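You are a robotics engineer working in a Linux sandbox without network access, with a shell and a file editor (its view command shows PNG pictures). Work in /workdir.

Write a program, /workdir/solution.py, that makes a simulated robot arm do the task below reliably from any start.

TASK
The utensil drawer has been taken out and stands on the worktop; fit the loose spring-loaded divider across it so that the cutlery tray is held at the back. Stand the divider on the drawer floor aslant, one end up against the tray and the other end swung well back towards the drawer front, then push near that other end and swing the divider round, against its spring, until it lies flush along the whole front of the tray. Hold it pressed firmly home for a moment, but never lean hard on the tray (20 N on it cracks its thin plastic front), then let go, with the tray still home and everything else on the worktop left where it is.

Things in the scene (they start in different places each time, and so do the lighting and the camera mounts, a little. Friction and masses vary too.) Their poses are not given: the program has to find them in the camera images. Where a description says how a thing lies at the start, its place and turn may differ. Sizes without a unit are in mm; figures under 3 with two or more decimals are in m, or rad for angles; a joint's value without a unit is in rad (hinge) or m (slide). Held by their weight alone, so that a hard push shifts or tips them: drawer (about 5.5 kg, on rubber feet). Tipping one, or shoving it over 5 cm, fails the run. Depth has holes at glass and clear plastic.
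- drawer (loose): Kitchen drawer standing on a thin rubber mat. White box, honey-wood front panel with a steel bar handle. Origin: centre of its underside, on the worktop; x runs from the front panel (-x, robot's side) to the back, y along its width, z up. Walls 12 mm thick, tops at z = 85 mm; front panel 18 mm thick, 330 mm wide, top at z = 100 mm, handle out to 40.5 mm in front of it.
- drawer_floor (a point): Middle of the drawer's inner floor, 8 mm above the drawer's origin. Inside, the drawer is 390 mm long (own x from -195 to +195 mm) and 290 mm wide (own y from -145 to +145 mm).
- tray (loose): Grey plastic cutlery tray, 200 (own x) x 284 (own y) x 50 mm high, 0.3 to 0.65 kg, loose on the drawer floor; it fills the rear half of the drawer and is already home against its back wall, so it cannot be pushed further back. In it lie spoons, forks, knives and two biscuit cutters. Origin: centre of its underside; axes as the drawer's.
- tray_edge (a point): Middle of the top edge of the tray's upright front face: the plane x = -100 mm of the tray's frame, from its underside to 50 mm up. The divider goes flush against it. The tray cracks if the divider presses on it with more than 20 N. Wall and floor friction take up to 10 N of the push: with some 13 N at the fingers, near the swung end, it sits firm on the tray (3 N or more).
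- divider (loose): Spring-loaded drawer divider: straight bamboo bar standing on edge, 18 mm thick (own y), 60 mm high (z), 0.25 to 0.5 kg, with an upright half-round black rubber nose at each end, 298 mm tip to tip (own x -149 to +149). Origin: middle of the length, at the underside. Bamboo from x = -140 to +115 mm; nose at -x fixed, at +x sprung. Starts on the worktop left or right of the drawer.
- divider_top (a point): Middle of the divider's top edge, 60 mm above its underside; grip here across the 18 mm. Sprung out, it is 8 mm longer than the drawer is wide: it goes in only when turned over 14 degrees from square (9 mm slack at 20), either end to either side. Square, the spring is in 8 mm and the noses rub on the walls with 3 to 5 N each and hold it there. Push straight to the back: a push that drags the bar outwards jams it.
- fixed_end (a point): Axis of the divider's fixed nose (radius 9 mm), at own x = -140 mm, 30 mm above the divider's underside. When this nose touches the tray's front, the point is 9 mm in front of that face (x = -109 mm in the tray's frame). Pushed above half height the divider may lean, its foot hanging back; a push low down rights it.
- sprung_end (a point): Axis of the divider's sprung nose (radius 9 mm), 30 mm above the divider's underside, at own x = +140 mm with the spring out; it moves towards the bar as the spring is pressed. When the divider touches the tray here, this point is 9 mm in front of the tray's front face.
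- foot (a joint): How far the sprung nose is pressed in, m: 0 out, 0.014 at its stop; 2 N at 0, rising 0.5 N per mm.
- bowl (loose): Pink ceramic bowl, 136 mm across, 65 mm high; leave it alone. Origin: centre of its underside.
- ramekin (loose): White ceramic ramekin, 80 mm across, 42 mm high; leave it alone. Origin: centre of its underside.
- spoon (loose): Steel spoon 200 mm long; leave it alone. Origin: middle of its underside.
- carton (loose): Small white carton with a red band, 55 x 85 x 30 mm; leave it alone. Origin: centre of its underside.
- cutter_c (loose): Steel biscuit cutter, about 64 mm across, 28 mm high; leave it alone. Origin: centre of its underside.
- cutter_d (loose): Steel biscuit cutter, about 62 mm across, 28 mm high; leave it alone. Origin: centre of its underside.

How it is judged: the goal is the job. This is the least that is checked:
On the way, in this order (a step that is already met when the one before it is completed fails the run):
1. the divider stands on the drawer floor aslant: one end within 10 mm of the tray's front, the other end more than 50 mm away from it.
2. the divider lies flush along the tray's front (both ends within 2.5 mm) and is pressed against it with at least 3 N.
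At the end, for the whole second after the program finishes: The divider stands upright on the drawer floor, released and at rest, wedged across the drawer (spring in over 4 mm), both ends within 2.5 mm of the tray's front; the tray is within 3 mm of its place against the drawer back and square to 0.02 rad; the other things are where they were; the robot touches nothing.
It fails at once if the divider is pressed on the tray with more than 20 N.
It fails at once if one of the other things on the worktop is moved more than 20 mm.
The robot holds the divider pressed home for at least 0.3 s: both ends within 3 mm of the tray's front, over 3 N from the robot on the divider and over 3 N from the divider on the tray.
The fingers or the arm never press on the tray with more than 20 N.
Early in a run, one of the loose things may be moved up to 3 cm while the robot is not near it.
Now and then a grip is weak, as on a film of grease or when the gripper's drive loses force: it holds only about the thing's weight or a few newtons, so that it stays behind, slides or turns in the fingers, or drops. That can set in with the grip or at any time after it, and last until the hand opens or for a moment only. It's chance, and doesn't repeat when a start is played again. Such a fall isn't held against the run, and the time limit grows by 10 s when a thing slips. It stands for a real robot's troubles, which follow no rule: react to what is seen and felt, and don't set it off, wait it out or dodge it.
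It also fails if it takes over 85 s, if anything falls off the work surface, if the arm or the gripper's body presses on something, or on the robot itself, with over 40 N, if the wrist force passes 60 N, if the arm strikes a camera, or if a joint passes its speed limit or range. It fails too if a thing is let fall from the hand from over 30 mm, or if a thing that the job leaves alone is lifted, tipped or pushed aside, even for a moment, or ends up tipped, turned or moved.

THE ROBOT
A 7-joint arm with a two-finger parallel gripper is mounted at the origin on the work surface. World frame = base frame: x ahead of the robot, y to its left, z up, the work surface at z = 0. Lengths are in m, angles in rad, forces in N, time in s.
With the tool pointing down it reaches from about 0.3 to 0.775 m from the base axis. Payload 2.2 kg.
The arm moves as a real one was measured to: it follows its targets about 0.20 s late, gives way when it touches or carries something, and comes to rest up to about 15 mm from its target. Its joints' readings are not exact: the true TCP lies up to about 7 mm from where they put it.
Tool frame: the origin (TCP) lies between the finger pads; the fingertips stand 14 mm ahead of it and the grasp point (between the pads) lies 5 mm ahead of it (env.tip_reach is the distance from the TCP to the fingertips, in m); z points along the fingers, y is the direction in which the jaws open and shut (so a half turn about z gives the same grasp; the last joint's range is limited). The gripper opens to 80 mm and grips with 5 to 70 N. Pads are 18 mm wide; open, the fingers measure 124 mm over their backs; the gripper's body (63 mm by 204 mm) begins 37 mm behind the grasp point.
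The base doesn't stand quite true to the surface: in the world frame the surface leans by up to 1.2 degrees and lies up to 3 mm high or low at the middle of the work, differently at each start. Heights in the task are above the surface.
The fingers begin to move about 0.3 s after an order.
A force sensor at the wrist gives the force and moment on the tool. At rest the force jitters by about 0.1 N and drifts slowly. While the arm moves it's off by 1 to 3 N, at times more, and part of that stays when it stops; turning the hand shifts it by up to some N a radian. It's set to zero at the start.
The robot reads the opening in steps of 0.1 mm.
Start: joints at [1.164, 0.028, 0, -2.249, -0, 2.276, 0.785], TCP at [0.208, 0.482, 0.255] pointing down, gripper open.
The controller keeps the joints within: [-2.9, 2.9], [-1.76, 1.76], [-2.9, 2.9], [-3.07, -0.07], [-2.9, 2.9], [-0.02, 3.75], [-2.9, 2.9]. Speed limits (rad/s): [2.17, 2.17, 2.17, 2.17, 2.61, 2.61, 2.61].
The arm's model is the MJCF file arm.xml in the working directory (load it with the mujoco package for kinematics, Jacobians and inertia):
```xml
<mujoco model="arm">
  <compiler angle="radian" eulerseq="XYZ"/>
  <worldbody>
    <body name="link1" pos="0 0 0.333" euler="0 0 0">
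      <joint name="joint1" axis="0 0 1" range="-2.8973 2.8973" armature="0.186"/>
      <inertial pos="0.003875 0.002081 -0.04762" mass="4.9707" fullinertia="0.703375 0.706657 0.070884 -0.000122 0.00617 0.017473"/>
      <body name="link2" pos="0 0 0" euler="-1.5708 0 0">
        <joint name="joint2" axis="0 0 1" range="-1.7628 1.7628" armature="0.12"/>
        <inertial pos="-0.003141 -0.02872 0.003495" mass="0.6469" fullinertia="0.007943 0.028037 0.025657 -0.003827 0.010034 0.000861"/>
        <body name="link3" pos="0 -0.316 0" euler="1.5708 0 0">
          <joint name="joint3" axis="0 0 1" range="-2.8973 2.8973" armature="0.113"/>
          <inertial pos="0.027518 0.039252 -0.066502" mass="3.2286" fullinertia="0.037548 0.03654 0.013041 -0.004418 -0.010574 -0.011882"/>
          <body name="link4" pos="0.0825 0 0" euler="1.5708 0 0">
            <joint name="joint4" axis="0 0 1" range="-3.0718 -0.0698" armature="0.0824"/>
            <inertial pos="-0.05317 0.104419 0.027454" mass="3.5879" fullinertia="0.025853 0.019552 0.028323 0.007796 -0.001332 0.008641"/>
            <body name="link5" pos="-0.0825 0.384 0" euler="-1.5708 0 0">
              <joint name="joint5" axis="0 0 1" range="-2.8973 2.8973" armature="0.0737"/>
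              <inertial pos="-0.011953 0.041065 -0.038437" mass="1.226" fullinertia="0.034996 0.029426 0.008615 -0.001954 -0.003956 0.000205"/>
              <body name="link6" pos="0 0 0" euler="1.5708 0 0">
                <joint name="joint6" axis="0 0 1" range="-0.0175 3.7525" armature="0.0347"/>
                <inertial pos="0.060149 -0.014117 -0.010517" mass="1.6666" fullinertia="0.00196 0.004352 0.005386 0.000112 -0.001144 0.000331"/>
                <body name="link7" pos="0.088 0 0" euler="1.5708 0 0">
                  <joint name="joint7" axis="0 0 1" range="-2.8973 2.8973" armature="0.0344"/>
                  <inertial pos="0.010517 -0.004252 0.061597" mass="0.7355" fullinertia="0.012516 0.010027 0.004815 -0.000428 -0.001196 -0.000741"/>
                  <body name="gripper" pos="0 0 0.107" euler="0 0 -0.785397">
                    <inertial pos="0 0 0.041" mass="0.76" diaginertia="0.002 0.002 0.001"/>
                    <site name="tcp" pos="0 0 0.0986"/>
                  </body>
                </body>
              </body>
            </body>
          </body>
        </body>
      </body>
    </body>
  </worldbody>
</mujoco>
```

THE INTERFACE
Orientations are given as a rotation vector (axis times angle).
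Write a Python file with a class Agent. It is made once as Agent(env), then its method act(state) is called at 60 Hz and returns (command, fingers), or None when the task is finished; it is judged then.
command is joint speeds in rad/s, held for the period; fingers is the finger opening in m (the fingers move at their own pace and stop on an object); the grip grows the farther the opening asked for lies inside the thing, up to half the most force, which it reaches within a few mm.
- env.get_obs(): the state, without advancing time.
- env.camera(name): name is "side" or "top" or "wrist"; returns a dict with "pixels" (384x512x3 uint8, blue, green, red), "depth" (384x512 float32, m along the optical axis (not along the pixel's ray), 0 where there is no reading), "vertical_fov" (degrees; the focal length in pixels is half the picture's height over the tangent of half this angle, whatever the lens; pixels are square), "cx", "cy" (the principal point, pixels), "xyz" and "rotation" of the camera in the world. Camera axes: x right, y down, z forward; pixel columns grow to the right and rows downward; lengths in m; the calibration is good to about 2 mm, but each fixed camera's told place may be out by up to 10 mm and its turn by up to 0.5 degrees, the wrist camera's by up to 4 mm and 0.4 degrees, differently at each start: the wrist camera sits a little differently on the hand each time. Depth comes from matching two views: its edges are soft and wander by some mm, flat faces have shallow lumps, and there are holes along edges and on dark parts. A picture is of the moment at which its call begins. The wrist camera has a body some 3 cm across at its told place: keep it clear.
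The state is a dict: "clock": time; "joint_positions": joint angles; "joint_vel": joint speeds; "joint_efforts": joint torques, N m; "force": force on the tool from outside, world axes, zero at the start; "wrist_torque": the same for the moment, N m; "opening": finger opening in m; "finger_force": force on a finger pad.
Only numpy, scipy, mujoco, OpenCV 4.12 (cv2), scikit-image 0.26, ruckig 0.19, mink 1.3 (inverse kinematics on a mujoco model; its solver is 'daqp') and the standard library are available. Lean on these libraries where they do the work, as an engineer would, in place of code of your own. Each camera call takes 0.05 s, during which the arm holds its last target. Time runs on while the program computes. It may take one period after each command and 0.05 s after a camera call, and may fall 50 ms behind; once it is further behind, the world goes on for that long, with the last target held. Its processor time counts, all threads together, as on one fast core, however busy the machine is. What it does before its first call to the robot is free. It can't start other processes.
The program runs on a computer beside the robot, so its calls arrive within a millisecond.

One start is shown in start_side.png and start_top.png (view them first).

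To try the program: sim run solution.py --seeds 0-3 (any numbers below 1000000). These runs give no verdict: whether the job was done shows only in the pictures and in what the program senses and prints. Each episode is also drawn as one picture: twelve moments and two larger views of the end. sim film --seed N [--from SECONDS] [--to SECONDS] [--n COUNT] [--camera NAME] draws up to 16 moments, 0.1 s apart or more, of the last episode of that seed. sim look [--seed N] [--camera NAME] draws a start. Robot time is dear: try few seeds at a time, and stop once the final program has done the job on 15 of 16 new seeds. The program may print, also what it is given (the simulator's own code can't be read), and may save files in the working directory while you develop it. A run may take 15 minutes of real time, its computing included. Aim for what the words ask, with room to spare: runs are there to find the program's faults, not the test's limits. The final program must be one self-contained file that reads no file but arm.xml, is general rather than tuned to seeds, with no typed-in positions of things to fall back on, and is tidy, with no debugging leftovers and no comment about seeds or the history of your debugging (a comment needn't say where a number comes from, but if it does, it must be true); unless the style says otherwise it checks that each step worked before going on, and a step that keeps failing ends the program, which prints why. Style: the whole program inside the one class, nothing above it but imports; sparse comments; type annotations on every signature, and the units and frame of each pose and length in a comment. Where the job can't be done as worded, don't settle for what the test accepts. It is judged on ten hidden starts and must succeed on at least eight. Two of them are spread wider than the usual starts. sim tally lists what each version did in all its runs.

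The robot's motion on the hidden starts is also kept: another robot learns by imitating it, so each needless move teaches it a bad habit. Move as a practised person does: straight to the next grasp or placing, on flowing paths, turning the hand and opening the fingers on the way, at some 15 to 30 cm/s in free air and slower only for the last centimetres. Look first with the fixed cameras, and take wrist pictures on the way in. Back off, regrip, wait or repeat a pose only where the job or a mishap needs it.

View /workdir/start_side.png

View /workdir/start_top.png

```bash
cd /workdir; ls -la; cat arm.xml | head -5; sim --help; sim run --help; sim look --help; sim film --help; nproc; python -V
```

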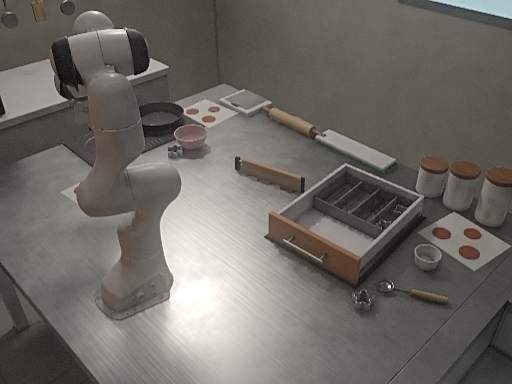

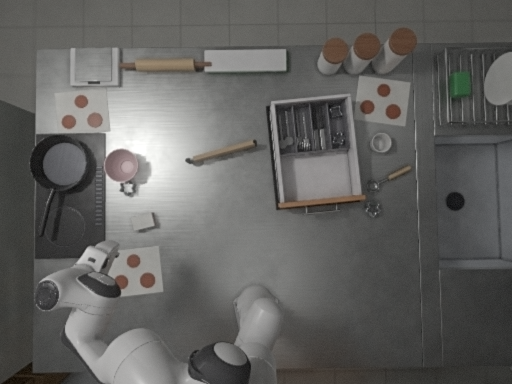

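```text
total 528
drwxr-xr-x  3 agent agent   4096 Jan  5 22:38 .
drwxr-xr-x 23 root  root    4096 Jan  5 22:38 ..
-rw-r--r--  1 agent agent   2541 Jan  1  1970 arm.xml
drwxr-xr-x  2 agent agent   4096 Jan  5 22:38 pics
-rw-r--r--  1 agent agent 272673 Jan  1  1970 start_side.png
-rw-r--r--  1 agent agent 246447 Jan  1  1970 start_top.png
<mujoco model="arm">
  <compiler angle="radian" eulerseq="XYZ"/>
  <worldbody>
    <body name="link1" pos="0 0 0.333" euler="0 0 0">
      <joint name="joint1" axis="0 0 1" range="-2.8973 2.8973" armature="0.186"/>
usage: sim [-h] {run,look,film,tally} ...

positional arguments:
  {run,look,film,tally}

options:
  -h, --help            show this help message and exit
usage: sim run [-h] [--seeds SEEDS] [--film] program

positional arguments:
  program

options:
  -h, --help     show this help message and exit
  --seeds SEEDS
  --film
usage: sim look [-h] [--seed SEED] [--camera CAMERA]

options:
  -h, --help       show this help message and exit
  --seed SEED
  --camera CAMERA
usage: sim film [-h] [--seed SEED] [--from START] [--to STOP] [--n N]
                [--camera CAMERA]

options:
  -h, --help       show this help message and exit
  --seed SEED
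  --from START
  --to STOP
  --n N
  --camera CAMERA
4
Python 3.13.15
```

```bash
cd /workdir; mkdir -p data; cat > probe.py <<'E'
import pickle, time, os, numpy as np
class Agent:
    def __init__(self, env):
        self.env=env
    def act(self, s):
        d={n:self.env.camera(n) for n in ("top","side","wrist")}
        d['top2']=self.env.camera('top')
        d['s']=s
        n=f"data/p_{time.time_ns()}.pkl"
        pickle.dump(d,open(n,'wb')); print(n, self.env.tip_reach, [a for a in dir(self.env) if a[0]!='_'])
        for k in ("top","side","wrist"): print(k,{a:b for a,b in d[k].items() if a not in('pixels','depth')})
        print(s)
        return None
E
sim run probe.py --seeds 0-7; ls data pics
```

```text
seed 0: ran (1.5 s)
  peaks (forces smoothed over 0.04 s; joint_speed as a share of its limit): {'wrist_N': 0.04, 'joint_speed': 0.0}
  printed:
    data/p_1799188747314691334.pkl 0.0136 ['MotionError', 'camera', 'get_obs', 'tip_reach']
    top {'vertical_fov': 67.13329455775684, 'cx': 255.60123978332663, 'cy': 190.6686770805796, 'xyz': array([ 0.39875547, -0.03099284,  1.20718997]), 'rotation': array([-2.1681107 ,  2.19108362, -0.07055406])}
    side {'vertical_fov': 41.08473184473991, 'cx': 268.4142404607397, 'cy': 196.89614470168843, 'xyz': array([-0.48425251, -1.00033391,  1.03237239]), 'rotation': array([-2.05231954,  0.84460112, -0.43208192])}
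    wrist {'vertical_fov': 61.12408567857298, 'cx': 256.55137161682853, 'cy': 196.11357679897017, 'xyz': array([0.21578402, 0.55368355, 0.3334396 ]), 'rotation': array([ 2.75798883, -0.56880177, -0.09509844])}
    {'clock': 0.0, 'joint_positions': array([ 1.16388648e+00,  2.66157505e-02,  1.26191020e-04, -2.25012439e+00,
           -2.19714051e-07,  2.27609787e+00,  7.85425557e-01]), 'joint_vel': array([-8.86287035e-04, -5.12954520e-04, -7.72181953e-04, -8.82737256e-05,
            3.43823511e-04,  1.44464309e-03,  1.26133494e-04]), 'joint_efforts': array([ -0.18241181, -29.2549093 ,  -0.0922642 ,  20.88744656,
             0.47283363,   2.27073316,   0.09741006]), 'force': array([0., 0., 0.]), 'wrist_torque': array([-0.00218841, -0.00141554, -0.00329171]), 'finger_force': 0.0, 'opening': 0.08053500000000001}
seed 1: ran (1.5 s)
  peaks (forces smoothed over 0.04 s; joint_speed as a share of its limit): {'wrist_N': 0.04, 'joint_speed': 0.0}
  printed:
    data/p_1799188747307672755.pkl 0.0136 ['MotionError', 'camera', 'get_obs', 'tip_reach']
    top {'vertical_fov': 67.13329455775684, 'cx': 255.60123978332663, 'cy': 190.6686770805796, 'xyz': array([ 0.39614976, -0.00413   ,  1.2238489 ]), 'rotation': array([-2.16345427,  2.20757784, -0.07073974])}
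    side {'vertical_fov': 41.08473184473991, 'cx': 268.4142404607397, 'cy': 196.89614470168843, 'xyz': array([-0.46731162, -0.97370504,  1.07187555]), 'rotation': array([-2.05963605,  0.89448484, -0.40385358])}
    wrist {'vertical_fov': 61.12408567857298, 'cx': 256.55137161682853, 'cy': 196.11357679897017, 'xyz': array([0.21578635, 0.55368684, 0.33343861]), 'rotation': array([ 2.7579952 , -0.56880345, -0.09509654])}
    {'clock': 0.0, 'joint_positions': array([ 1.16390298e+00,  2.66408261e-02,  1.03052378e-04, -2.25013016e+00,
            4.40917961e-06,  2.27614704e+00,  7.85393073e-01]), 'joint_vel': array([-0.00070851,  0.00087625,  0.00121852,  0.0014238 ,  0.00080736,
            0.00065483,  0.00049931]), 'joint_efforts': array([ -0.49040826, -28.81307006,  -0.37402885,  21.124537  ,
             0.5248777 ,   2.31988644,   0.09623326]), 'force': array([0., 0., 0.]), 'wrist_torque': array([ 0.00324829, -0.00743195,  0.00219882]), 'finger_force': 0.0, 'opening': 0.08053500000000001}
seed 2: ran (1.5 s)
  peaks (forces smoothed over 0.04 s; joint_speed as a share of its limit): {'wrist_N': 0.03, 'joint_speed': 0.0}
  printed:
    data/p_1799188747300311492.pkl 0.0136 ['MotionError', 'camera', 'get_obs', 'tip_reach']
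    top {'vertical_fov': 67.13329455775684, 'cx': 255.60123978332663, 'cy': 190.6686770805796, 'xyz': array([ 0.38648759, -0.00752302,  1.23156767]), 'rotation': array([-2.19865563,  2.16732896, -0.10399733])}
    side {'vertical_fov': 41.08473184473991, 'cx': 268.4142404607397, 'cy': 196.89614470168843, 'xyz': array([-0.49130805, -0.98330526,  1.06028922]), 'rotation': array([-2.05458014,  0.86348036, -0.44614342])}
    wrist {'vertical_fov': 61.12408567857298, 'cx': 256.55137161682853, 'cy': 196.11357679897017, 'xyz': array([0.21578759, 0.55368295, 0.33343705]), 'rotation': array([ 2.75798829, -0.56880251, -0.09509847])}
    {'clock': 0.0, 'joint_positions': array([ 1.16392495e+00,  2.66293783e-02,  1.13735759e-04, -2.25012865e+00,
           -1.34864517e-05,  2.27615514e+00,  7.85403939e-01]), 'joint_vel': array([ 4.98046017e-04,  2.15014516e-04,  3.90873361e-04, -4.82023434e-04,
            4.06880518e-05, -1.70240021e-04,  2.71870062e-04]), 'joint_efforts': array([ -0.10638997, -29.33994613,  -0.06580981,  20.84408767,
             0.48348533,   2.26659134,   0.0462492 ]), 'force': array([0., 0., 0.]), 'wrist_torque': array([ 0.00081807,  0.00426793, -0.00232448]), 'finger_force': 0.0, 'opening': 0.08053500000000001}
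seed 3: ran (1.5 s)
  peaks (forces smoothed over 0.04 s; joint_speed as a share of its limit): {'wrist_N': 0.04, 'joint_speed': 0.0}
  printed:
    data/p_1799188746777453458.pkl 0.0136 ['MotionError', 'camera', 'get_obs', 'tip_reach']
    top {'vertical_fov': 67.13329455775684, 'cx': 255.60123978332663, 'cy': 190.6686770805796, 'xyz': array([ 0.37896253, -0.01406133,  1.22838785]), 'rotation': array([-2.20528113,  2.15442584, -0.06157793])}
    side {'vertical_fov': 41.08473184473991, 'cx': 268.4142404607397, 'cy': 196.89614470168843, 'xyz': array([-0.5255861 , -0.96702021,  1.01541511]), 'rotation': array([-2.04681138,  0.84763917, -0.47646555])}
    wrist {'vertical_fov': 61.12408567857298, 'cx': 256.55137161682853, 'cy': 196.11357679897017, 'xyz': array([0.21579979, 0.55367782, 0.333438  ]), 'rotation': array([ 2.7579824 , -0.56883818, -0.0951039 ])}
    {'clock': 0.0, 'joint_positions': array([ 1.16388792e+00,  2.66291740e-02,  9.26327390e-05, -2.25012851e+00,
            2.68220941e-05,  2.27613471e+00,  7.85409286e-01]), 'joint_vel': array([ 7.54217701e-05,  5.88652864e-04, -7.06436577e-05, -1.12815193e-03,
           -1.28728930e-04, -7.48349980e-04,  5.93351862e-05]), 'joint_efforts': array([  0.47751608, -29.29506891,   0.48038599,  20.80957897,
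             0.47780027,   2.29543211,   0.10598106]), 'force': array([0., 0., 0.]), 'wrist_torque': array([-0.00216188, -0.0030054 , -0.00459579]), 'finger_force': 0.0, 'opening': 0.08053500000000001}
seed 4: ran (1.5 s)
  peaks (forces smoothed over 0.04 s; joint_speed as a share of its limit): {'wrist_N': 0.02, 'joint_speed': 0.0}
  printed:
    data/p_1799188752002451769.pkl 0.0136 ['MotionError', 'camera', 'get_obs', 'tip_reach']
    top {'vertical_fov': 67.13329455775684, 'cx': 255.60123978332663, 'cy': 190.6686770805796, 'xyz': array([ 0.39217585, -0.01482695,  1.22823062]), 'rotation': array([-2.18630718,  2.16722532, -0.06893535])}
    side {'vertical_fov': 41.08473184473991, 'cx': 268.4142404607397, 'cy': 196.89614470168843, 'xyz': array([-0.45679525, -0.99958365,  1.08734619]), 'rotation': array([-2.08933133,  0.83587539, -0.40319262])}
    wrist {'vertical_fov': 61.12408567857298, 'cx': 256.55137161682853, 'cy': 196.11357679897017, 'xyz': array([0.21578565, 0.55368677, 0.33343823]), 'rotation': array([ 2.75799529, -0.56880367, -0.09509666])}
    {'clock': 0.0, 'joint_positions': array([ 1.16390670e+00,  2.66424427e-02,  1.09166438e-04, -2.25010316e+00,
            8.03059323e-06,  2.27613810e+00,  7.85373610e-01]), 'joint_vel': array([-0.00024904,  0.00026954, -0.00046586, -0.00018433,  0.00016139,
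           -0.00019846, -0.00016632]), 'joint_efforts': array([ -0.32322651, -28.88982694,  -0.28408623,  21.08123014,
             0.47163018,   2.36795549,   0.0341543 ]), 'force': array([0., 0., 0.]), 'wrist_torque': array([ 0.00853629, -0.00613112,  0.009167  ]), 'finger_force': 0.0, 'opening': 0.08053500000000001}
seed 5: ran (1.5 s)
  peaks (forces smoothed over 0.04 s; joint_speed as a share of its limit): {'wrist_N': 0.03, 'joint_speed': 0.0}
  printed:
    data/p_1799188752377031166.pkl 0.0136 ['MotionError', 'camera', 'get_obs', 'tip_reach']
    top {'vertical_fov': 67.13329455775684, 'cx': 255.60123978332663, 'cy': 190.6686770805796, 'xyz': array([ 0.38836255, -0.01577362,  1.21226051]), 'rotation': array([-2.16580967,  2.20706198, -0.07724821])}
    side {'vertical_fov': 41.08473184473991, 'cx': 268.4142404607397, 'cy': 196.89614470168843, 'xyz': array([-0.50371471, -0.99668707,  1.04557512]), 'rotation': array([-2.01950321,  0.88272361, -0.41712672])}
    wrist {'vertical_fov': 61.12408567857298, 'cx': 256.55137161682853, 'cy': 196.11357679897017, 'xyz': array([0.21578704, 0.55368279, 0.33343821]), 'rotation': array([ 2.75798845, -0.56880199, -0.09509827])}
    {'clock': 0.0, 'joint_positions': array([ 1.16391049e+00,  2.66105103e-02,  1.04805971e-04, -2.25015707e+00,
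            1.10848080e-05,  2.27611131e+00,  7.85368736e-01]), 'joint_vel': array([-0.00045211, -0.00134593,  0.00035515, -0.00020721,  0.00028787,
           -0.00152578, -0.00020741]), 'joint_efforts': array([ -0.21077543, -29.42167904,  -0.1525704 ,  20.76231751,
             0.45276909,   2.25211665,   0.11695518]), 'force': array([0., 0., 0.]), 'wrist_torque': array([-0.00072141,  0.001931  ,  0.00309541]), 'finger_force': 0.0, 'opening': 0.08053500000000001}
seed 6: ran (1.5 s)
  peaks (forces smoothed over 0.04 s; joint_speed as a share of its limit): {'wrist_N': 0.03, 'joint_speed': 0.0}
  printed:
    data/p_1799188752848246190.pkl 0.0136 ['MotionError', 'camera', 'get_obs', 'tip_reach']
    top {'vertical_fov': 67.13329455775684, 'cx': 255.60123978332663, 'cy': 190.6686770805796, 'xyz': array([ 0.43070363, -0.02417716,  1.22137984]), 'rotation': array([-2.21459142,  2.18302891, -0.05039256])}
    side {'vertical_fov': 41.08473184473991, 'cx': 268.4142404607397, 'cy': 196.89614470168843, 'xyz': array([-0.47094048, -0.98816647,  1.06930353]), 'rotation': array([-2.07246067,  0.82370896, -0.44109482])}
    wrist {'vertical_fov': 61.12408567857298, 'cx': 256.55137161682853, 'cy': 196.11357679897017, 'xyz': array([0.21578582, 0.55368563, 0.3334386 ]), 'rotation': array([ 2.75799328, -0.5688032 , -0.09509715])}
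    {'clock': 0.0, 'joint_positions': array([ 1.16388510e+00,  2.66180256e-02,  1.04253623e-04, -2.25012775e+00,
           -1.90076848e-05,  2.27615587e+00,  7.85397250e-01]), 'joint_vel': array([ 6.83050958e-05, -1.43726135e-04, -5.00452086e-04,  7.09269420e-04,
            3.29773657e-04,  2.40233209e-04, -5.78253910e-05]), 'joint_efforts': array([ -0.42499959, -28.93011306,  -0.38021919,  21.02425128,
             0.44119149,   2.32024155,   0.0633112 ]), 'force': array([0., 0., 0.]), 'wrist_torque': array([0.00375549, 0.00136666, 0.00174182]), 'finger_force': 0.0, 'opening': 0.08053500000000001}
seed 7: ran (1.5 s)
  peaks (forces smoothed over 0.04 s; joint_speed as a share of its limit): {'wrist_N': 0.04, 'joint_speed': 0.0}
  printed:
    data/p_1799188753138725322.pkl 0.0136 ['MotionError', 'camera', 'get_obs', 'tip_reach']
    top {'vertical_fov': 67.13329455775684, 'cx': 255.60123978332663, 'cy': 190.6686770805796, 'xyz': array([ 0.36035918, -0.03662744,  1.20771999]), 'rotation': array([-2.18759063,  2.12208978, -0.07391616])}
    side {'vertical_fov': 41.08473184473991, 'cx': 268.4142404607397, 'cy': 196.89614470168843, 'xyz': array([-0.51387563, -1.00788848,  1.03935452]), 'rotation': array([-2.03787198,  0.86277446, -0.41007862])}
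    wrist {'vertical_fov': 61.12408567857298, 'cx': 256.55137161682853, 'cy': 196.11357679897017, 'xyz': array([0.21578322, 0.55368071, 0.33343612]), 'rotation': array([ 2.75798824, -0.56880204, -0.09509851])}
    {'clock': 0.0, 'joint_positions': array([ 1.16389100e+00,  2.66283328e-02,  1.00379096e-04, -2.25016480e+00,
            8.10633864e-06,  2.27611737e+00,  7.85396086e-01]), 'joint_vel': array([ 2.06058576e-05, -6.34994498e-05,  1.10538832e-03, -4.87909271e-04,
            5.68633829e-04,  6.56621235e-05, -2.19013848e-04]), 'joint_efforts': array([  0.12644496, -29.47014029,   0.03629166,  20.84937378,
             0.45418937,   2.20431305,   0.10106672]), 'force': array([0., 0., 0.]), 'wrist_torque': array([-0.00458423,  0.00306999,  0.00831679]), 'finger_force': 0.0, 'opening': 0.08053500000000001}
8 run
data:
p_1799188746777453458.pkl
p_1799188747300311492.pkl
p_1799188747307672755.pkl
p_1799188747314691334.pkl
p_1799188752002451769.pkl
p_1799188752377031166.pkl
p_1799188752848246190.pkl
p_1799188753138725322.pkl

pics:
```

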